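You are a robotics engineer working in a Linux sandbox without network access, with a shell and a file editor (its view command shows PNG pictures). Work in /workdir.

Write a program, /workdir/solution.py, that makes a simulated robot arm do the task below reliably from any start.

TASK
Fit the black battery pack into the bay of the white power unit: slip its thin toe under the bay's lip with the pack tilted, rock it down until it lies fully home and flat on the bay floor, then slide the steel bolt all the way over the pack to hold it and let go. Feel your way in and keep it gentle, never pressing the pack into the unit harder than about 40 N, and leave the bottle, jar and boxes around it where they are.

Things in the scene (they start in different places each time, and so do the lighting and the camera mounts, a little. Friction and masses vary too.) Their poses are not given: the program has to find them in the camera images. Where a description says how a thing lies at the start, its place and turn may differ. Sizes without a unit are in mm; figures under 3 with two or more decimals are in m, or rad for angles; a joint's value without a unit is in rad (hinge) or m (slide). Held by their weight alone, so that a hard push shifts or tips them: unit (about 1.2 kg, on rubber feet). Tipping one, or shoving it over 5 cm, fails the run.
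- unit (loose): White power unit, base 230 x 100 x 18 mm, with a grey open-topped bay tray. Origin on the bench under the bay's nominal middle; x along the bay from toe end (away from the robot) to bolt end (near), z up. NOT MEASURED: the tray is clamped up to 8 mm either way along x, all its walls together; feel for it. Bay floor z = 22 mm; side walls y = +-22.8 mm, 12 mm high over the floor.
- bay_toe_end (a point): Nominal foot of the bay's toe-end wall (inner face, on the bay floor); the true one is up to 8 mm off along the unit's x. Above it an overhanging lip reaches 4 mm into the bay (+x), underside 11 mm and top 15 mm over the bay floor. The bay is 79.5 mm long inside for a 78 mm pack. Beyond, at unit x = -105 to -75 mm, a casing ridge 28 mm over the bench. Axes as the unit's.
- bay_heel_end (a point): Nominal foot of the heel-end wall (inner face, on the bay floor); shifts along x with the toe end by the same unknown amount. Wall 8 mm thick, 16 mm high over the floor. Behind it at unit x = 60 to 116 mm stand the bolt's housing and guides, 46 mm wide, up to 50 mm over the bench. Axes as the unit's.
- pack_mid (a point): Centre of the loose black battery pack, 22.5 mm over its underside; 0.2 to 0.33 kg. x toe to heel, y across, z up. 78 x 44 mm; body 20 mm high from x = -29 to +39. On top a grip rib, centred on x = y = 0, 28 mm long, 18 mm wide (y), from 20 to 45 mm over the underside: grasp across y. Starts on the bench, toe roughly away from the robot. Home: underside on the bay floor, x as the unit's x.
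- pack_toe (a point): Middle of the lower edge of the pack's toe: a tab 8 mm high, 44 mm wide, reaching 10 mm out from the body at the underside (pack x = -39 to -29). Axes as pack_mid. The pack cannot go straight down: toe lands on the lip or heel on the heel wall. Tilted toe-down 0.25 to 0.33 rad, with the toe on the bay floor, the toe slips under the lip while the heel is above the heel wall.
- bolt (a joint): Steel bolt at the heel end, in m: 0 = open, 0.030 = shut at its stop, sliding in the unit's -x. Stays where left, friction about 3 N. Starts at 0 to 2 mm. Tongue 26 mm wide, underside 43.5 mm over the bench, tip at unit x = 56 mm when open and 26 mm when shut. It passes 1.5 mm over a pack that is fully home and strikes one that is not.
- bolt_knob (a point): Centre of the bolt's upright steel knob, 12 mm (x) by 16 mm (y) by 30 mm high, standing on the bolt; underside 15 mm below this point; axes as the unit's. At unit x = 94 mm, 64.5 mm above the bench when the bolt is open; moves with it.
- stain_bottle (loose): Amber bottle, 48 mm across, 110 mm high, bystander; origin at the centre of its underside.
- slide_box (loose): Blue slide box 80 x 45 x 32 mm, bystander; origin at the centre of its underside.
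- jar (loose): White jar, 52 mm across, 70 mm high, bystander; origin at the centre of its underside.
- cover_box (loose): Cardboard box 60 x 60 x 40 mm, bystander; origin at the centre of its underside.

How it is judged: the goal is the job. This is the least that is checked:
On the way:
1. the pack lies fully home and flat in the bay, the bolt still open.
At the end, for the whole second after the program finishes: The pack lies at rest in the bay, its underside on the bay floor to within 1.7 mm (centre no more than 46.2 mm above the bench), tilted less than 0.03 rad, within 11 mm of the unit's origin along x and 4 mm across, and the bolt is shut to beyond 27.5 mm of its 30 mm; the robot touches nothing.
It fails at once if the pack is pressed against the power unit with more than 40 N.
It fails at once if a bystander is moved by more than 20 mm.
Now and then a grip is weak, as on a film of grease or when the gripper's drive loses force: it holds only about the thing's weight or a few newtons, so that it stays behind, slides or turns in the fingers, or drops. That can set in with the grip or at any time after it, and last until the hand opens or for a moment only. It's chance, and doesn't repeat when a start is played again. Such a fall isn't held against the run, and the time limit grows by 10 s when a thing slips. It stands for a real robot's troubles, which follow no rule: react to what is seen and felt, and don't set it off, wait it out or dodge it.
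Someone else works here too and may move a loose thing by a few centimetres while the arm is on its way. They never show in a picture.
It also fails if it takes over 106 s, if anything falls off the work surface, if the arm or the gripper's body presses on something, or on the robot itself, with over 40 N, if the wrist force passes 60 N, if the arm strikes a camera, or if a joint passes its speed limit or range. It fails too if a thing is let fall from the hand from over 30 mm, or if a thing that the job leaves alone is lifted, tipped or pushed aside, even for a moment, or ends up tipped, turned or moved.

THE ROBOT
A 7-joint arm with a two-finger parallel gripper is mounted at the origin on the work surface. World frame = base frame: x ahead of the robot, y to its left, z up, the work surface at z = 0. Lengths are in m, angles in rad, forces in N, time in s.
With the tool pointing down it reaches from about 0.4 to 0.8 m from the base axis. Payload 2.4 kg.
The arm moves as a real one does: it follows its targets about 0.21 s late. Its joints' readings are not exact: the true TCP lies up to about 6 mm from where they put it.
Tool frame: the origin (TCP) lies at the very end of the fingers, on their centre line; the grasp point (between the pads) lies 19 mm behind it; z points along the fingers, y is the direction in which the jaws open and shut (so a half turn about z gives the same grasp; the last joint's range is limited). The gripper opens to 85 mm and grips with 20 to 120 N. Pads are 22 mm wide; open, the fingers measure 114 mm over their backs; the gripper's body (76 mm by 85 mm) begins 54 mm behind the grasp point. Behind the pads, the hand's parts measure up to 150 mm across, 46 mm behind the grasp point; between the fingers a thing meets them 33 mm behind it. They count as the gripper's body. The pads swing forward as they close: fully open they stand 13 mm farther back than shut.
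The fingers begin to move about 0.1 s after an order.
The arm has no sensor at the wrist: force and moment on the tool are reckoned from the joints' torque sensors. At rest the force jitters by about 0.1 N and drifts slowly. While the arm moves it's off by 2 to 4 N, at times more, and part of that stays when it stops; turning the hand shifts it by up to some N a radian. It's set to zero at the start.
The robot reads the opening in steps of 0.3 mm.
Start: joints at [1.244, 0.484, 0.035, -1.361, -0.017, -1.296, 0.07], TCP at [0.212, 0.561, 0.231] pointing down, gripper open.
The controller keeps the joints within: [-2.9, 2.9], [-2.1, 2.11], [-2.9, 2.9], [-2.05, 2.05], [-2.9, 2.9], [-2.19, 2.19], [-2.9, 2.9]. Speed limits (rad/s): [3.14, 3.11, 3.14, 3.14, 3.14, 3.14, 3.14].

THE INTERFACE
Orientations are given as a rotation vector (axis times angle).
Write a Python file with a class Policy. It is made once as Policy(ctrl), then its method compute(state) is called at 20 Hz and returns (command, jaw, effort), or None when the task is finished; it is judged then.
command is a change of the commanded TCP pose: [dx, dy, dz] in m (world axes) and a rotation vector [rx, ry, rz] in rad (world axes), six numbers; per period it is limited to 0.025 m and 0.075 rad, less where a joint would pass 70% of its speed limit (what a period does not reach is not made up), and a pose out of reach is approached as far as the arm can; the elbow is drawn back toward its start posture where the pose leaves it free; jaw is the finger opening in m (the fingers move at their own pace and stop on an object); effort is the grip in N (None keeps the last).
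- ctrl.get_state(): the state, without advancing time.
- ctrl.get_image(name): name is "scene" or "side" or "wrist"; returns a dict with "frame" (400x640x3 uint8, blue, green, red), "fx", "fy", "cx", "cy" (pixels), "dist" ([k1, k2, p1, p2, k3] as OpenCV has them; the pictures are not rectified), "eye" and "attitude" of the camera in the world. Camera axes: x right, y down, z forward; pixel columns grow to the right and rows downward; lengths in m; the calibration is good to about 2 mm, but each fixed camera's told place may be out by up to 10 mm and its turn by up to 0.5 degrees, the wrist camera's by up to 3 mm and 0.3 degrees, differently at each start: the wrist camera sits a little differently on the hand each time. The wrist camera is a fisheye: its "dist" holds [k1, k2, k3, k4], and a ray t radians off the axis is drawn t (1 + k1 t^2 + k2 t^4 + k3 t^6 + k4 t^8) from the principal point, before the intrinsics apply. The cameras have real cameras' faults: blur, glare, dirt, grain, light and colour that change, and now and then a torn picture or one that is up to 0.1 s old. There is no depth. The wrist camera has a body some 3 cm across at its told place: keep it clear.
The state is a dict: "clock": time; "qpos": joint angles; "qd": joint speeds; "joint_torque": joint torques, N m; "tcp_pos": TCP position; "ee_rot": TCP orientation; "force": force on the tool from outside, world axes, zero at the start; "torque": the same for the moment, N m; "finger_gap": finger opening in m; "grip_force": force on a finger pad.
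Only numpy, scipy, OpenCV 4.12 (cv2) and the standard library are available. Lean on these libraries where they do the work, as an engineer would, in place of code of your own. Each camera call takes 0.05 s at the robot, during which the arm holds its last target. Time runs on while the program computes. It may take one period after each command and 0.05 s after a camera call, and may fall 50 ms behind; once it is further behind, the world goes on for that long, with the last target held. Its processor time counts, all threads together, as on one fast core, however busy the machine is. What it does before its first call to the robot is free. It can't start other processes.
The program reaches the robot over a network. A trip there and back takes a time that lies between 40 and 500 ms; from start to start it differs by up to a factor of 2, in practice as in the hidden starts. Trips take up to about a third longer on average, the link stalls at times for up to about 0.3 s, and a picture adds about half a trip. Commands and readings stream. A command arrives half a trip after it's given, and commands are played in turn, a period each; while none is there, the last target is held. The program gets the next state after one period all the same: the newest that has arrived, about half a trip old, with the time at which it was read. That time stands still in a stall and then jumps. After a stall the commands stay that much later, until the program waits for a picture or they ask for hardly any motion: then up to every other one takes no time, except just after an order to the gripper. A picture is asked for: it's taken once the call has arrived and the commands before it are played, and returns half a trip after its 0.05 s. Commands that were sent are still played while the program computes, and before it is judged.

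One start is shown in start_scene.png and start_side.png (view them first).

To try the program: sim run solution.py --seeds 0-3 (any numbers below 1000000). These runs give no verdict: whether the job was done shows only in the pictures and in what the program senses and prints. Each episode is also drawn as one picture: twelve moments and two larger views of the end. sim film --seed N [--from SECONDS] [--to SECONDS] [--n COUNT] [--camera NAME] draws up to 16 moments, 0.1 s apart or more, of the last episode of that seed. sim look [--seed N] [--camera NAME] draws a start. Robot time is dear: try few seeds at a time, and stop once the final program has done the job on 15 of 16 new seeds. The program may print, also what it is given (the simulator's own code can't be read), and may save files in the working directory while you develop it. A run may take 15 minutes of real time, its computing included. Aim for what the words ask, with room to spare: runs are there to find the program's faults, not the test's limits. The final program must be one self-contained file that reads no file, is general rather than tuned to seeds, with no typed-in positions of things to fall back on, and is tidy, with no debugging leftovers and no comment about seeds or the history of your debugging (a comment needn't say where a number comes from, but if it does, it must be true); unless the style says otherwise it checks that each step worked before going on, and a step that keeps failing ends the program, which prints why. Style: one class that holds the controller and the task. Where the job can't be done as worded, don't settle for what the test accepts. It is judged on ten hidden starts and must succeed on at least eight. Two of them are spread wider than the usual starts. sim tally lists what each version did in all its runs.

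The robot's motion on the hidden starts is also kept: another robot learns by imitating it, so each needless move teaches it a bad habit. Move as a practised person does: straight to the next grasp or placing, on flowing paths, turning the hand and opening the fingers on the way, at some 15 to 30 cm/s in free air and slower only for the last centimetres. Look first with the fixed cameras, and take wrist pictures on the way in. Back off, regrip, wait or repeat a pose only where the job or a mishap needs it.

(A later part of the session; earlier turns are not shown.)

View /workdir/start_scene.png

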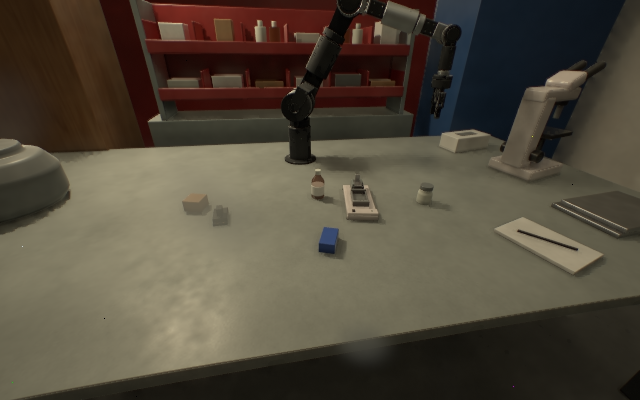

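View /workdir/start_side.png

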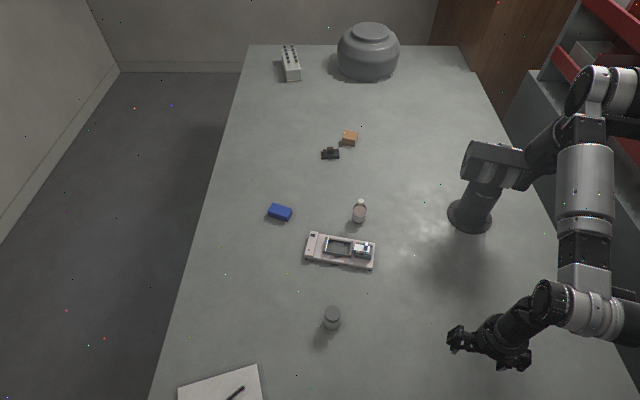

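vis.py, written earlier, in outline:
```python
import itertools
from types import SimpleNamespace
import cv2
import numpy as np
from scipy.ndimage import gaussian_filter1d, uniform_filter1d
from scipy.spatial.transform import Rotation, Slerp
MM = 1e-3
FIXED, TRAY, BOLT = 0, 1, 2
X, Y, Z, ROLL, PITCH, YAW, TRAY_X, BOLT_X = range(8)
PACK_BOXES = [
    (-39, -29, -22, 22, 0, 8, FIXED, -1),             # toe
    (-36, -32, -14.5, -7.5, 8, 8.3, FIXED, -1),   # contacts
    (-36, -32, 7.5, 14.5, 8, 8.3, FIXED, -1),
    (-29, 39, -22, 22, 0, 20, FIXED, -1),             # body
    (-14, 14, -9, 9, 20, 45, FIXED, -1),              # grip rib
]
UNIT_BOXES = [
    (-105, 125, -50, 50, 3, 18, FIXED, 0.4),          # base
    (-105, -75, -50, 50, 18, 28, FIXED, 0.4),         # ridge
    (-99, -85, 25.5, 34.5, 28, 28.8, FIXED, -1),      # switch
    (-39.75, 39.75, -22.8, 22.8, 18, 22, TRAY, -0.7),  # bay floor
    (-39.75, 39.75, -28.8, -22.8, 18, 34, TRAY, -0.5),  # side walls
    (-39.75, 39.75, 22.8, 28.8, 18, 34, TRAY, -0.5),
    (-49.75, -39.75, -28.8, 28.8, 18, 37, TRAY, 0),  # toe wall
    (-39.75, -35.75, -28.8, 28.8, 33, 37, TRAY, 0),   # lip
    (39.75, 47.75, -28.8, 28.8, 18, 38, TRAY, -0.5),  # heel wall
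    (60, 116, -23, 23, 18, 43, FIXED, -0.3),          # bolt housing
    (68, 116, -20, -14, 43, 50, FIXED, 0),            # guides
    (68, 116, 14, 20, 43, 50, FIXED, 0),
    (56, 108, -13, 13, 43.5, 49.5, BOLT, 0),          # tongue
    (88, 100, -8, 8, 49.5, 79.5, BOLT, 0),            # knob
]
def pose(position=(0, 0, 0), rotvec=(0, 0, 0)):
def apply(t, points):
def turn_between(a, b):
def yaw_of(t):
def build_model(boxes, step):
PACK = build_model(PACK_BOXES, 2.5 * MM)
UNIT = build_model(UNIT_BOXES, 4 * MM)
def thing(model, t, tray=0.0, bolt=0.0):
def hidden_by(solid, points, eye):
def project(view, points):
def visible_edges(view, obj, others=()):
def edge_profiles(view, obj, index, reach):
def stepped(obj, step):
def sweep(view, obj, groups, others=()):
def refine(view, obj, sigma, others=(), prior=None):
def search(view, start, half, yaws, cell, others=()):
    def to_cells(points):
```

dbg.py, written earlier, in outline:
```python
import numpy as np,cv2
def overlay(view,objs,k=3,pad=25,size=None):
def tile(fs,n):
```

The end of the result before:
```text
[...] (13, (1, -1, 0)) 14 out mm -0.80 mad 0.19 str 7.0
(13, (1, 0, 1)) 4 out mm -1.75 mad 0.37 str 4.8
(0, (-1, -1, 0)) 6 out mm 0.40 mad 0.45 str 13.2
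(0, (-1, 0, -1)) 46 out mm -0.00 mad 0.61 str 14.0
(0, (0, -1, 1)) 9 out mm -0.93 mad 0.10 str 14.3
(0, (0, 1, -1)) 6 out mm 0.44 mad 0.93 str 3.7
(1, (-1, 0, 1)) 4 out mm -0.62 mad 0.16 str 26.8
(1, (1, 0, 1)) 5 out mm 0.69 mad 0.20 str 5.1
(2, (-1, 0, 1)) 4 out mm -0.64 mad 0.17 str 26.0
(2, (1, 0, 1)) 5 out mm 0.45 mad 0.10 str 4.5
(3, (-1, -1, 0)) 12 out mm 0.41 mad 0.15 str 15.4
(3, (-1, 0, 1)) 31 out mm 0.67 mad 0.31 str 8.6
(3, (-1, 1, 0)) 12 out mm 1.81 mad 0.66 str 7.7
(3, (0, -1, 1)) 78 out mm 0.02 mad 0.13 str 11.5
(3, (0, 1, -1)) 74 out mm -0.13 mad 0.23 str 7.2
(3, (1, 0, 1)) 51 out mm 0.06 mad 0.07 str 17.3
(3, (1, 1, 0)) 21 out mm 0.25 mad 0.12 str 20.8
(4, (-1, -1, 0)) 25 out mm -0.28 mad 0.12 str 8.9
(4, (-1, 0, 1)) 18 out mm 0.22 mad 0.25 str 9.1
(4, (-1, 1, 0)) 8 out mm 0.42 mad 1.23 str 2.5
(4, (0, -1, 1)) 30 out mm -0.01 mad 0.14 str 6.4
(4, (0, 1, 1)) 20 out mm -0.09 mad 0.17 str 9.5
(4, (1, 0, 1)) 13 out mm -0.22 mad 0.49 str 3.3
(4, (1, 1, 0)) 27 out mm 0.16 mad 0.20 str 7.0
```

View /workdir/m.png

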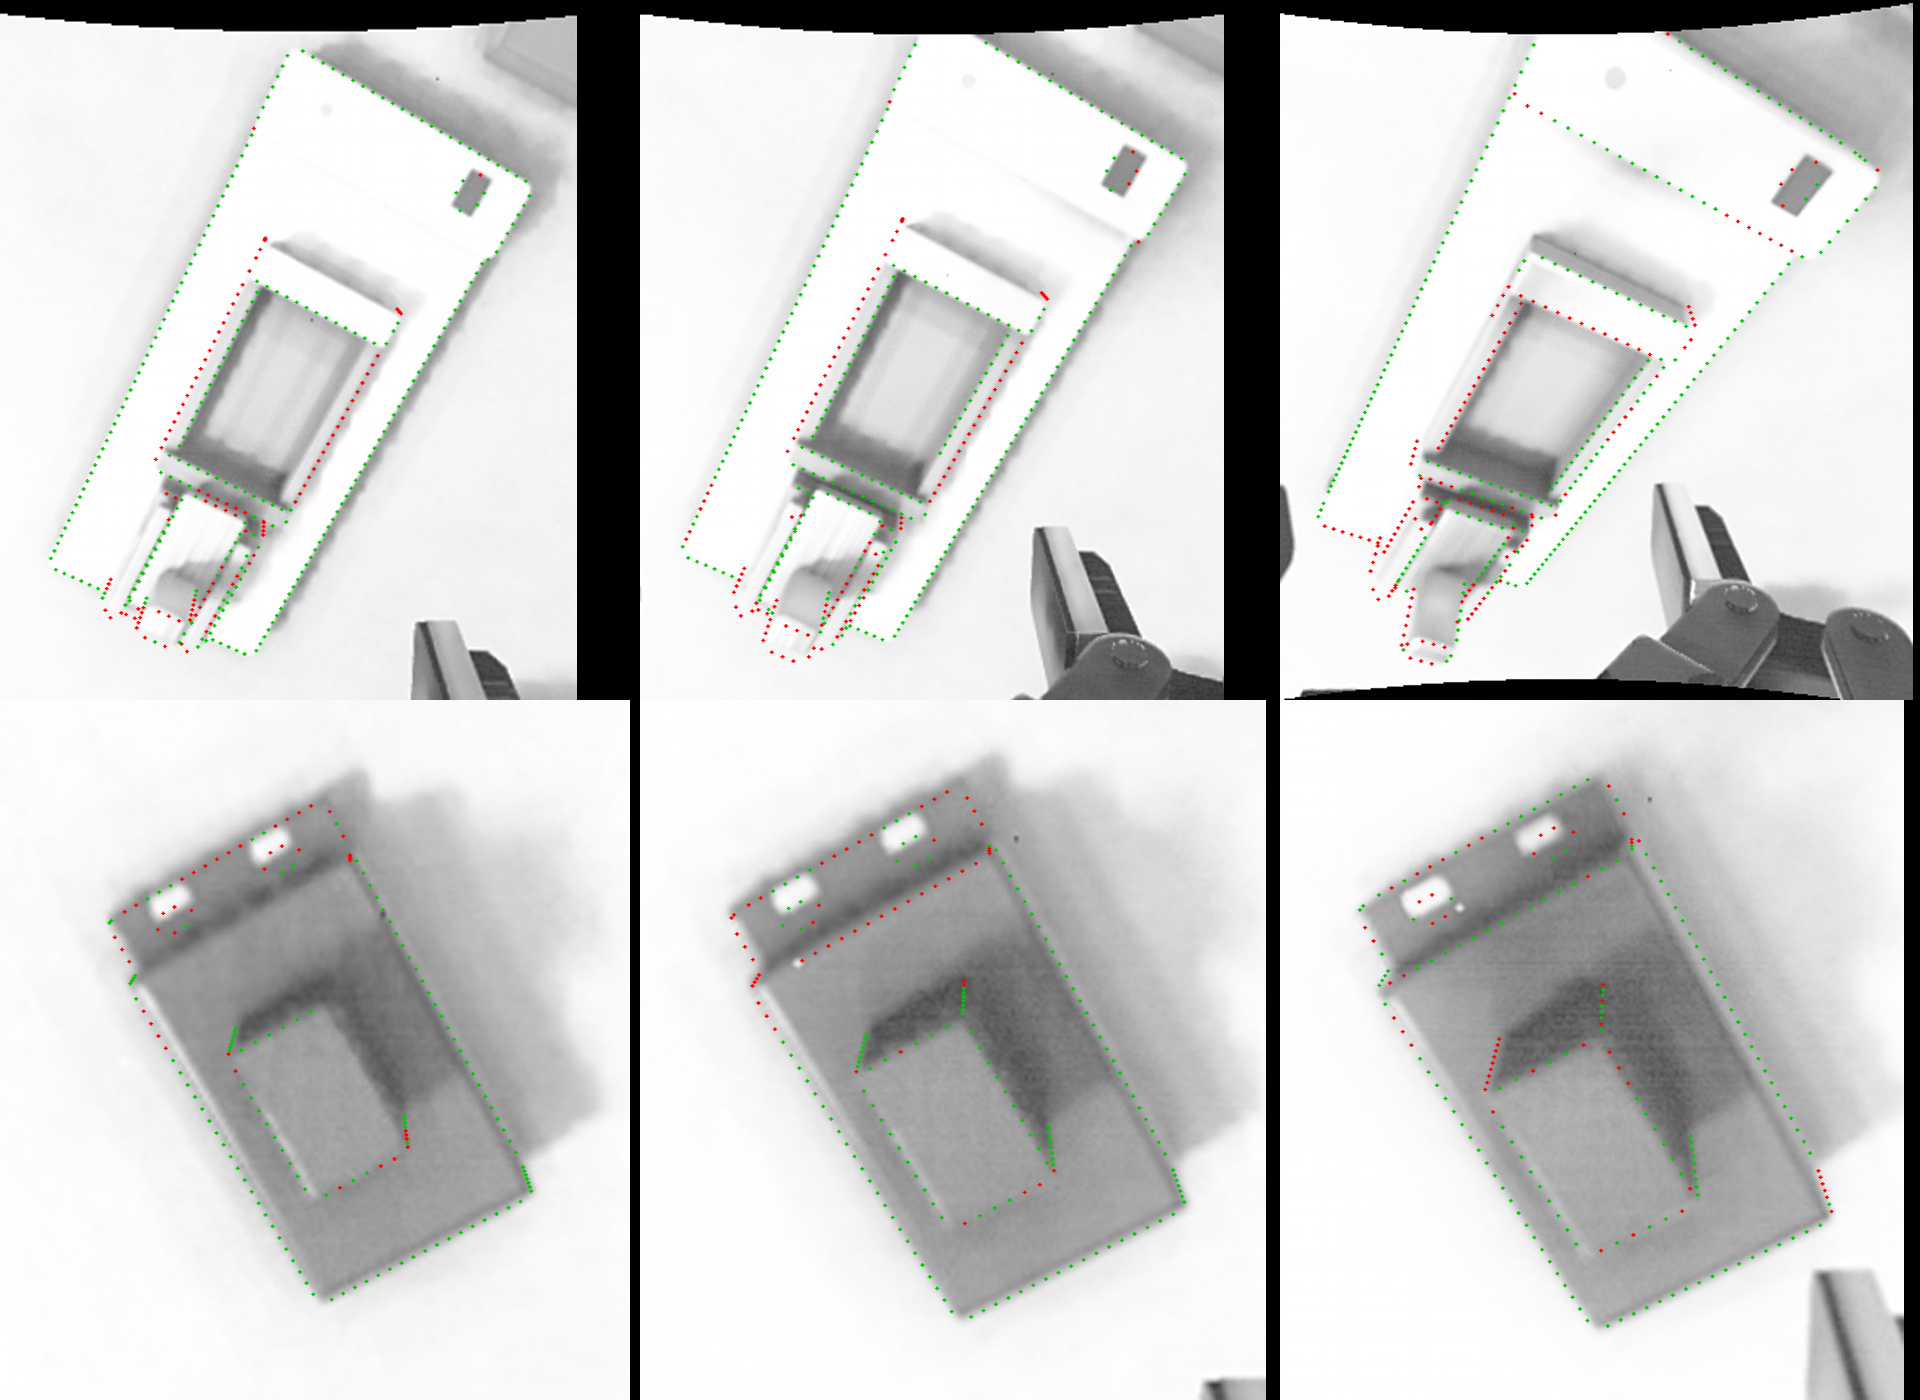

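```bash
cd /workdir; mkdir -p looks; for s in $(seq 0 47); do for c in side scene; do f=$(sim look --seed $s --camera $c | awk '{print $2}'); mv $f looks/${c}_$s.png; done; done
sed -i 's/28\.8/27.8/g; s/28, 27.8, FIXED/28, 28.8, FIXED/' vis.py
cat > t2.py <<'E'
from vis import *;from dbg import *;import pickle,time,sys
np.set_printoptions(precision=3,suppress=True,linewidth=200,legacy='1.25')
d=pickle.load(open('data/p0_0.pkl','rb'))
cam=sys.argv[1]
fs=[]
for i in range(48):
    sh=dict(d[cam]);sh['frame']=cv2.imread(f'looks/{cam}_{i}.png')
    t=time.time();v=make_view(sh)
    su,u=max((search(v,thing(UNIT,pose((.57,y,0))),(.2,.15),np.pi+np.arange(-.7,.71,.1),.004) for y in (-.3,0,.3)),key=lambda a:a[0])
    t1=time.time()
    sp,p=max((search(v,thing(PACK,pose((.57,y,0))),(.2,.15),np.pi+np.arange(-.9,.91,.3),.003) for y in (-.3,0,.3)),key=lambda a:a[0])
    print(i,'%.2f %.2f'%(su,sp),u.pose[:2,3],'%.2f'%(yaw_of(u.pose)%(2*np.pi)-np.pi),p.pose[:2,3],'%.2f'%(yaw_of(p.pose)%(2*np.pi)-np.pi),np.diff([t,t1,time.time()]))
    f=cv2.cvtColor(np.clip(np.nan_to_num(v.gray)*130/np.nanmedian(v.gray[150:350,330:450]),0,255).astype('uint8'),cv2.COLOR_GRAY2BGR)
    for o in (u,p):
        lo,hi=o.lo.min(0)-.01,o.hi.max(0)+.01
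        q=project(v,apply(o.pose,[[lo[0],lo[1],.015],[hi[0],lo[1],.015],[hi[0],hi[1],.015],[lo[0],hi[1],.015]]))
        cv2.polylines(f,[np.rint(q).astype('i4')],True,(0,0,255))
    fs.append(f[150:380,300:500] if cam=='side' else f[190:320,240:560])
cv2.imwrite('m.png',tile(fs,10 if cam=='side' else 6))
E
OMP_NUM_THREADS=1 python3 t2.py side
```

View /workdir/m.png

```text
0 0.63 0.92 [0.57  0.128] -0.30 [ 0.54  -0.231] 0.30 [0.195 0.071]
1 0.56 0.93 [ 0.546 -0.092] 0.30 [0.459 0.222] 0.30 [0.185 0.07 ]
2 0.62 0.92 [0.514 0.18 ] -0.30 [ 0.579 -0.066] -0.30 [0.183 0.069]
3 0.53 0.86 [ 0.546 -0.08 ] 0.10 [0.648 0.114] -0.60 [0.184 0.068]
4 0.60 0.85 [0.59  0.244] -0.20 [ 0.603 -0.219] 0.00 [0.182 0.068]
5 0.34 0.90 [ 0.45  -0.244] 0.00 [0.459 0.207] -0.60 [0.184 0.069]
6 0.57 0.87 [0.562 0.204] -0.10 [ 0.564 -0.15 ] 0.00 [0.186 0.069]
7 0.58 0.77 [ 0.582 -0.256] -0.10 [0.519 0.066] 0.00 [0.185 0.07 ]
8 0.55 0.91 [0.526 0.26 ] 0.20 [ 0.543 -0.27 ] -0.60 [0.188 0.072]
9 0.47 0.83 [ 0.446 -0.24 ] 0.20 [0.567 0.234] 0.30 [0.187 0.068]
10 0.52 0.77 [0.514 0.148] -0.20 [ 0.48  -0.261] 0.00 [0.183 0.068]
11 0.48 0.97 [0.538 0.072] -0.20 [ 0.483 -0.285] -0.30 [0.182 0.068]
12 0.53 0.92 [ 0.49  -0.264] -0.20 [0.573 0.249] -0.60 [0.183 0.067]
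13 0.48 0.96 [ 0.494 -0.244] -0.10 [0.594 0.261] -0.60 [0.181 0.068]
14 0.58 0.95 [ 0.478 -0.216] 0.20 [0.495 0.27 ] 0.60 [0.184 0.068]
15 0.63 1.03 [0.498 0.132] -0.30 [ 0.468 -0.228] -0.60 [0.182 0.068]
16 0.58 0.75 [ 0.666 -0.084] 0.00 [0.615 0.228] 0.90 [0.182 0.068]
17 0.62 0.82 [0.61  0.196] -0.10 [ 0.621 -0.171] 0.00 [0.182 0.068]
18 0.50 0.89 [ 0.542 -0.144] -0.20 [0.633 0.171] 0.30 [0.185 0.069]
19 0.47 0.52 [ 0.546 -0.128] -0.20 [0.483 0.132] 0.30 [0.183 0.068]
20 0.66 0.95 [ 0.598 -0.172] 0.10 [0.531 0.105] 0.60 [0.182 0.068]
21 0.51 0.92 [0.542 0.132] -0.20 [ 0.603 -0.123] -0.30 [0.182 0.068]
22 0.60 0.79 [ 0.622 -0.1  ] 0.10 [0.534 0.066] 0.60 [0.183 0.068]
23 0.56 0.80 [0.59 0.1 ] -0.20 [ 0.687 -0.15 ] 0.30 [0.183 0.069]
24 0.59 0.84 [ 0.502 -0.148] 0.10 [0.57  0.108] -0.30 [0.184 0.069]
25 0.60 0.85 [0.422 0.24 ] -0.10 [ 0.51  -0.138] 0.00 [0.183 0.069]
26 0.49 1.05 [0.586 0.256] 0.20 [ 0.537 -0.261] -0.60 [0.182 0.068]
27 0.51 0.84 [ 0.578 -0.236] -0.10 [0.543 0.246] -0.60 [0.183 0.068]
28 0.64 0.74 [0.59  0.296] -0.30 [ 0.396 -0.24 ] 0.00 [0.185 0.069]
29 0.66 0.78 [0.542 0.284] -0.10 [ 0.513 -0.165] -0.30 [0.184 0.069]
30 0.73 0.84 [0.446 0.236] 0.10 [ 0.516 -0.21 ] -0.60 [0.184 0.069]
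31 0.35 0.79 [ 0.63  -0.148] 0.00 [0.489 0.15 ] -0.30 [0.184 0.069]
32 0.63 0.91 [ 0.618 -0.136] -0.10 [0.579 0.084] 0.30 [0.186 0.07 ]
33 0.56 0.62 [ 0.614 -0.172] -0.10 [0.519 0.114] 0.00 [0.187 0.07 ]
34 0.69 0.88 [0.494 0.168] 0.20 [ 0.543 -0.141] 0.60 [0.187 0.07 ]
35 0.47 0.88 [ 0.482 -0.284] 0.30 [0.462 0.252] 0.60 [0.186 0.07 ]
36 0.62 0.93 [0.438 0.256] 0.00 [ 0.645 -0.225] 0.60 [0.188 0.069]
37 0.54 1.03 [ 0.49  -0.216] 0.10 [0.66  0.171] -0.90 [0.183 0.069]
38 0.54 0.95 [0.642 0.148] 0.10 [ 0.564 -0.324] -0.30 [0.184 0.068]
39 0.60 0.66 [ 0.542 -0.116] -0.10 [0.528 0.114] -0.30 [0.183 0.069]
40 0.59 0.92 [ 0.494 -0.208] -0.20 [0.573 0.15 ] -0.30 [0.185 0.069]
41 0.67 0.97 [0.478 0.216] 0.20 [ 0.474 -0.105] 0.60 [0.186 0.069]
42 0.51 0.83 [0.558 0.112] 0.10 [ 0.585 -0.174] 0.30 [0.184 0.068]
43 0.55 1.02 [0.594 0.052] 0.30 [ 0.585 -0.312] -0.60 [0.184 0.069]
44 0.55 0.94 [0.474 0.268] 0.30 [ 0.591 -0.168] -0.30 [0.184 0.068]
45 0.53 0.65 [0.526 0.068] 0.30 [ 0.588 -0.15 ] 0.60 [0.184 0.069]
46 0.45 0.89 [0.538 0.072] 0.10 [ 0.612 -0.147] 0.30 [0.182 0.069]
47 0.56 0.90 [0.554 0.24 ] -0.20 [ 0.534 -0.195] 0.60 [0.184 0.069]
```

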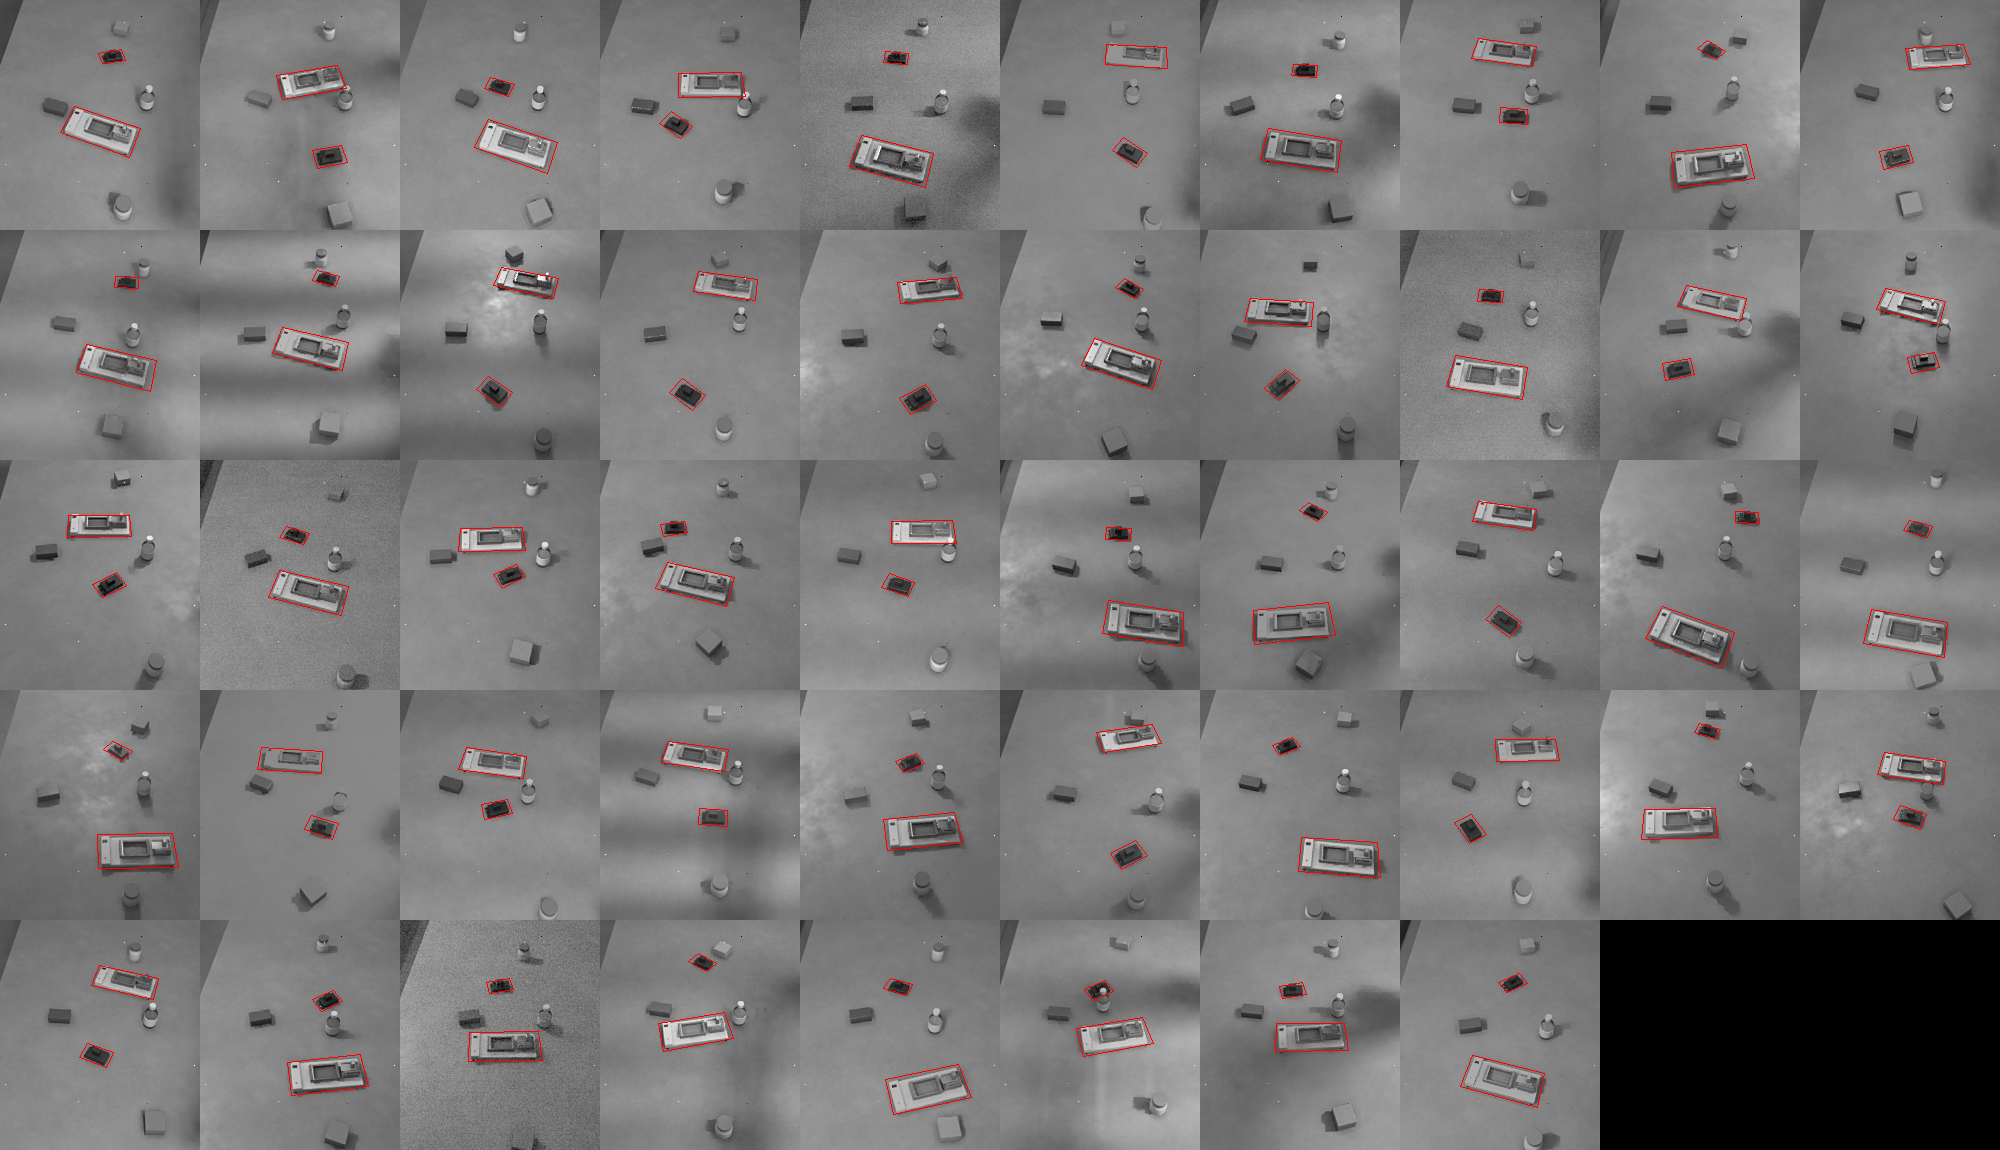

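```bash
cd /workdir; cat > exp1.py <<'E'

import pickle,os
FLIP = pose(rotvec=(0,np.pi,0))
def level(t):
    return pose(t[:3,3],(0,0,yaw_of(t)))
def shifted(t,d):
    return pose(d)@t
def hand_model(gap):
    g=gap/2/MM; back=13*(gap/0.085)**2
    b=[]
    for s in (-1,1):
        y=sorted((s*(g-1.5),s*(g+18))); b.append((-13,13,*y,-45-back,2-back,0,0))
        y=sorted((s*(g-8),s*(g+45))); b.append((-20,20,*y,-80,-33-back,0,0))
    t=np.array(b,float)
    return t[:,0:6:2]*MM,t[:,1:6:2]*MM
class Policy:
    def __init__(s,ctrl):
        s.ctrl=ctrl; s.state=ctrl.get_state(); s.cmd=pose(s.state['tcp_pos'],s.state['ee_rot']); s.jaw=.085; s.task=s.run(); s.log=[]; s.shots=[]; s.tag=''; s.mount=None
    def compute(s,st):
        s.state=st
        t=next(s.task,None)
        if t is None:
            i=len([f for f in os.listdir('data') if f.startswith('e1_')]); pickle.dump((s.shots,s.log),open(f'data/e1_{i}.pkl','wb')); print('saved',i)
            return None
        c=np.r_[t[:3,3]-s.cmd[:3,3],turn_between(s.cmd,t)]; s.cmd=t; s.log.append((s.tag,st,t))
        return c,s.jaw,80
    def path(s,*legs,blend=.45):
        poses=[s.cmd]+[l[0] for l in legs]; T=[0]
        for a,(b,v) in zip(poses,legs):
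            T.append(T[-1]+max(np.linalg.norm(b[:3,3]-a[:3,3])/v,np.linalg.norm(turn_between(a,b))/.9,.05))
        w=int(blend/.05)//2*2+1
        t=np.clip(np.arange(-(w//2)+1,np.ceil(T[-1]/.05)+w//2+1)*.05,0,T[-1])
        k=np.array([np.r_[p[:3,3],turn_between(s.cmd,p)] for p in poses])
        x=uniform_filter1d(np.array([np.interp(t,T,c) for c in k.T]).T,w,axis=0,mode='nearest')
        R0=s.cmd[:3,:3]; out=[]
        for r in x:
            p=pose(r[:3],r[3:]); p[:3,:3]=p[:3,:3]@R0; out.append(p)
        return out
    def hold(s,T):
        for _ in range(round(T/.05)): yield s.cmd
    def look(s,name='wrist'):
        sh=s.ctrl.get_image(name); st=s.ctrl.get_state(); v=make_view(sh); s.shots.append((s.tag,name,sh,st,s.cmd))
        if name=='wrist':
            if s.mount is None: s.mount=v.from_world@pose(st['tcp_pos'],st['ee_rot']); print('mount',np.linalg.inv(s.mount)[:3].round(4).tolist())
            v.tool=np.linalg.inv(v.from_world)@s.mount
            lo,hi=hand_model(st['finger_gap']); v.hand=[SimpleNamespace(pose=v.tool,lo=lo,hi=hi)]
        return v
    def say(s,n,o):
        print('%.1f'%s.state['clock'],n,'%.2f'%o.support,(o.pose[:3,3]*1000).round(1),Rotation.from_matrix(o.pose[:3,:3]).as_euler('xyz').round(3),'%.1f %.1f'%(o.tray*1000,o.bolt*1000))
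    def inhand(s,v,grip):
        p=thing(PACK,v.tool@grip)
        p=sweep(v,p,[{Y:.004,X:.005,Z:.005},{X:.002,Z:.003,PITCH:.06}])
        p=refine(v,p,[.005,.005,.005,.006,.02,.006,1,1]); g=np.linalg.inv(v.tool)@p.pose
        print(' grip %.2f'%p.support,(g[:3,3]*1000).round(1),turn_between(FLIP,g).round(3))
        return p,g
    def run(s):
        v=s.look('side'); s.look('scene'); s.look()
        _,u=max((search(v,thing(UNIT,pose((.57,y,0))),(.2,.15),np.pi+np.arange(-.7,.71,.1),.004) for y in (-.3,0,.3)),key=lambda a:a[0])
        _,p=max((search(v,thing(PACK,pose((.57,y,0))),(.2,.15),np.pi+np.arange(-.9,.91,.3),.003) for y in (-.3,0,.3)),key=lambda a:a[0])
        s.say('side',u); s.say('side',p)
        s.jaw=.048
        g=lambda p,z: level(p.pose)@pose((0,0,z))@FLIP
        s.tag='p1'
        yield from s.path((g(p,.125),.28))
        for z in (.07,None):
            v=s.look()
            _,p=search(v,thing(PACK,level(p.pose)),(.07,.07),yaw_of(p.pose)+np.arange(-.45,.46,.15),.002)
            p=sweep(v,p,[{Y:.006,YAW:.15},{X:.005,Y:.002,Z:.008},{Y:.002,YAW:.04,Z:.004}])
            p=refine(v,p,[.02,.02,.006,.006,.006,.1,1,1]); s.say('pack',p)
            s.tag='p2'
            if z:
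                yield from s.path((g(p,z),.15)); yield from s.hold(.3)
        s.tag='down'
        yield from s.path((g(p,.027),.08))
        yield from s.hold(.2)
        s.jaw=0; s.tag='close'
        yield from s.hold(1.2)
        grip=np.linalg.inv(s.cmd)@level(p.pose)
        v=s.look(); print('gap',s.state['finger_gap'],s.state['grip_force']); p,grip=s.inhand(v,grip)
        def at(u,x,z,tilt):
            return level(u.pose)@pose((-.03975+u.tray+x,0,.022+z),(0,-tilt,0))@pose((.039,0,0))@np.linalg.inv(grip)
        s.tag='u1'
        yield from s.path((shifted(s.cmd,(0,0,.125)),.22),(at(u,.03,.095,.29),.25))
        v=s.look(); p,grip=s.inhand(v,grip)
        _,u=search(v,thing(UNIT,level(u.pose)),(.07,.07),yaw_of(u.pose)+np.arange(-.24,.25,.06),.0025,[p])
        u=sweep(v,u,[{Y:.004,YAW:.05,Z:.008},{X:.006,TRAY_X:.009},{Y:.001,X:.001,Z:.004}],[p])
        u=refine(v,u,[.02,.02,.006,.006,.006,.1,.006,.002],[p]); s.say('unit',u)
        s.tag='u2'
        yield from s.path((at(u,.012,.022,.29),.12)); yield from s.hold(.4)
        for _ in range(2):
            v=s.look(); p,grip=s.inhand(v,grip)
            u=sweep(v,u,[{Y:.006,X:.006,Z:.006},{X:.002,TRAY_X:.003}],[p])
            u=refine(v,u,[.02,.02,.006,.006,.006,.1,.006,.002],[p]); s.say('unit',u)
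        s.shots.append(('est',u.pose,u.tray,grip))
        s.tag='align'
        yield from s.path((at(u,.009,.016,.29),.03)); yield from s.hold(.3)
        s.look()
        def guarded(goal,v,lim):
            f0=s.state['force'].copy()
            for t in s.path((goal,v),blend=.15):
                yield t
                if np.linalg.norm(s.state['force']-f0)>lim: print(s.tag,'hit',s.state['force']-f0); break
            yield from s.hold(1.5)
        s.tag='floor'
        yield from guarded(at(u,.009,-.003,.29),.005,5)
        s.look()
        s.tag='up'
        yield from s.path((shifted(s.cmd,(0,0,.003)),.01)); yield from s.hold(1)
        s.tag='wall'
        yield from guarded(shifted(s.cmd,-.009*u.pose[:3,0]),.004,4)
        s.look()
E
cat vis.py exp1.py > dev.py; sim run dev.py --seeds 0-2
```

```text
seed 0: stopped at 13.82 s: the force at the wrist passed 60 N (13.82 s, 0.45 s of it while the program computed)
  peaks (forces smoothed over 0.04 s; joint_speed as a share of its limit): {'wrist_N': 62.22, 'joint_speed': 0.25}
  printed:
    mount [[0.0006, -0.9494, -0.314, 0.0803], [1.0, 0.0003, 0.0009, 0.023], [-0.0008, -0.314, 0.9494, -0.1417]]
    0.0 side 0.00 [570. 128.   0.] [0.    0.    2.842] 0.0 0.0
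    0.0 side 0.00 [ 540. -231.    0.] [ 0.     0.    -2.842] 0.0 0.0
    4.7 pack 0.72 [ 544.  -242.2   -4.9] [ 4.000e-03 -1.000e-03 -2.872e+00] 0.0 0.0
    6.3 pack 0.67 [ 543.9 -241.    -3.4] [-0.000e+00  2.000e-03 -2.832e+00] 0.0 0.0
    gap 0.016192 79.63802218437195
     grip 0.63 [ 0.4  1.4 27.3] [ 0.001  0.016 -0.002]
     grip 0.91 [-1.3  1.2 26.1] [ 0.004 -0.039 -0.002]
    12.0 unit 0.29 [495.6 162.5  -9.4] [-1.000e-03 -0.000e+00  2.869e+00] 9.1 0.0
seed 1: ran (24.96 s, 0.42 s of it while the program computed)
  peaks (forces smoothed over 0.04 s; joint_speed as a share of its limit): {'wrist_N': 10.59, 'joint_speed': 0.16}
  printed:
    mount [[0.0006, -0.9494, -0.314, 0.0803], [1.0, 0.0003, 0.0009, 0.023], [-0.0008, -0.314, 0.9494, -0.1417]]
    0.0 side 0.00 [538. -88.   0.] [ 0.     0.    -2.842] 0.0 0.0
    0.0 side 0.00 [465. 237.   0.] [ 0.     0.    -2.842] 0.0 0.0
    2.8 pack 0.66 [464.7 242.3  -4.1] [-2.000e-03 -5.000e-03 -2.932e+00] 0.0 0.0
    4.2 pack 0.71 [462.7 243.6  -6.9] [-0.006 -0.006 -2.916] 0.0 0.0
    gap 0.016698 64.06825661659241
     grip 0.70 [ 1.9 -2.1 23.5] [ 0.001  0.013 -0.001]
     grip 0.79 [ 2.8 -1.9 24.4] [ 0.004  0.027 -0.001]
    9.5 unit 0.90 [542.1 -80.3  -3. ] [-0.    -0.003 -2.883] -6.5 -0.0
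     grip 0.59 [ 1.2 -2.3 24.8] [0.004 0.007 0.   ]
    11.3 unit 0.82 [542.4 -79.   -2.3] [-2.000e-03 -0.000e+00 -2.871e+00] -5.8 -0.0
     grip 0.61 [ 1.2 -2.4 25. ] [0.005 0.008 0.001]
    11.3 unit 0.84 [542.5 -78.9  -2.2] [-4.000e-03  1.000e-03 -2.871e+00] -5.7 -0.0
    wall hit [-2.61723516  0.14481318  4.00394895]
    saved 1
seed 2: ran (23.65 s, 0.42 s of it while the program computed)
  peaks (forces smoothed over 0.04 s; joint_speed as a share of its limit): {'wrist_N': 6.96, 'joint_speed': 0.18}; upsets: ['pack was moved 19 mm at 3.9 s']
  printed:
    mount [[0.0006, -0.9494, -0.314, 0.0803], [1.0, 0.0003, 0.0009, 0.023], [-0.0008, -0.314, 0.9494, -0.1417]]
    0.0 side 0.00 [538. 184.   0.] [0.    0.    2.942] 0.0 0.0
    0.0 side 0.00 [603. -69.   0.] [0.    0.    2.842] 0.0 0.0
    4.2 pack 0.59 [603.8 -88.1  -6.7] [ 4.000e-03 -2.000e-03  2.873e+00] 0.0 0.0
    5.7 pack 0.69 [605.1 -87.2  -3.7] [-1.000e-03  1.000e-03  2.881e+00] 0.0 0.0
    gap 0.016192 80.47027587890625
     grip 0.75 [-0.3  1.  30.4] [ 0.002  0.025 -0.002]
     grip 0.77 [ 0.1  1.1 26.4] [ 0.004 -0.016 -0.004]
    10.9 unit 0.85 [520.5 177.1  -2.6] [-5.000e-03 -1.000e-03  2.915e+00] -0.5 0.0
     grip 0.68 [ 1.2  2.2 22.8] [ 0.003  0.001 -0.002]
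    12.9 unit 0.83 [522.  176.   -2.7] [-6.000e-03 -2.000e-03  2.899e+00] -1.0 0.0
     grip 0.71 [ 1.4  2.2 22.6] [ 0.002  0.005 -0.002]
    12.9 unit 0.83 [521.9 176.1  -2.8] [-6.000e-03 -2.000e-03  2.899e+00] -1.0 0.0
    floor hit [-3.32017665 -2.65475271  3.00766615]
    wall hit [-3.51659575  0.92494469  2.75322426]
    saved 0
seed 0 drawn, picture: /workdir/pics/film_5_0.png
seed 1 drawn, picture: /workdir/pics/film_5_1.png
seed 2 drawn, picture: /workdir/pics/film_5_2.png
3 run
```

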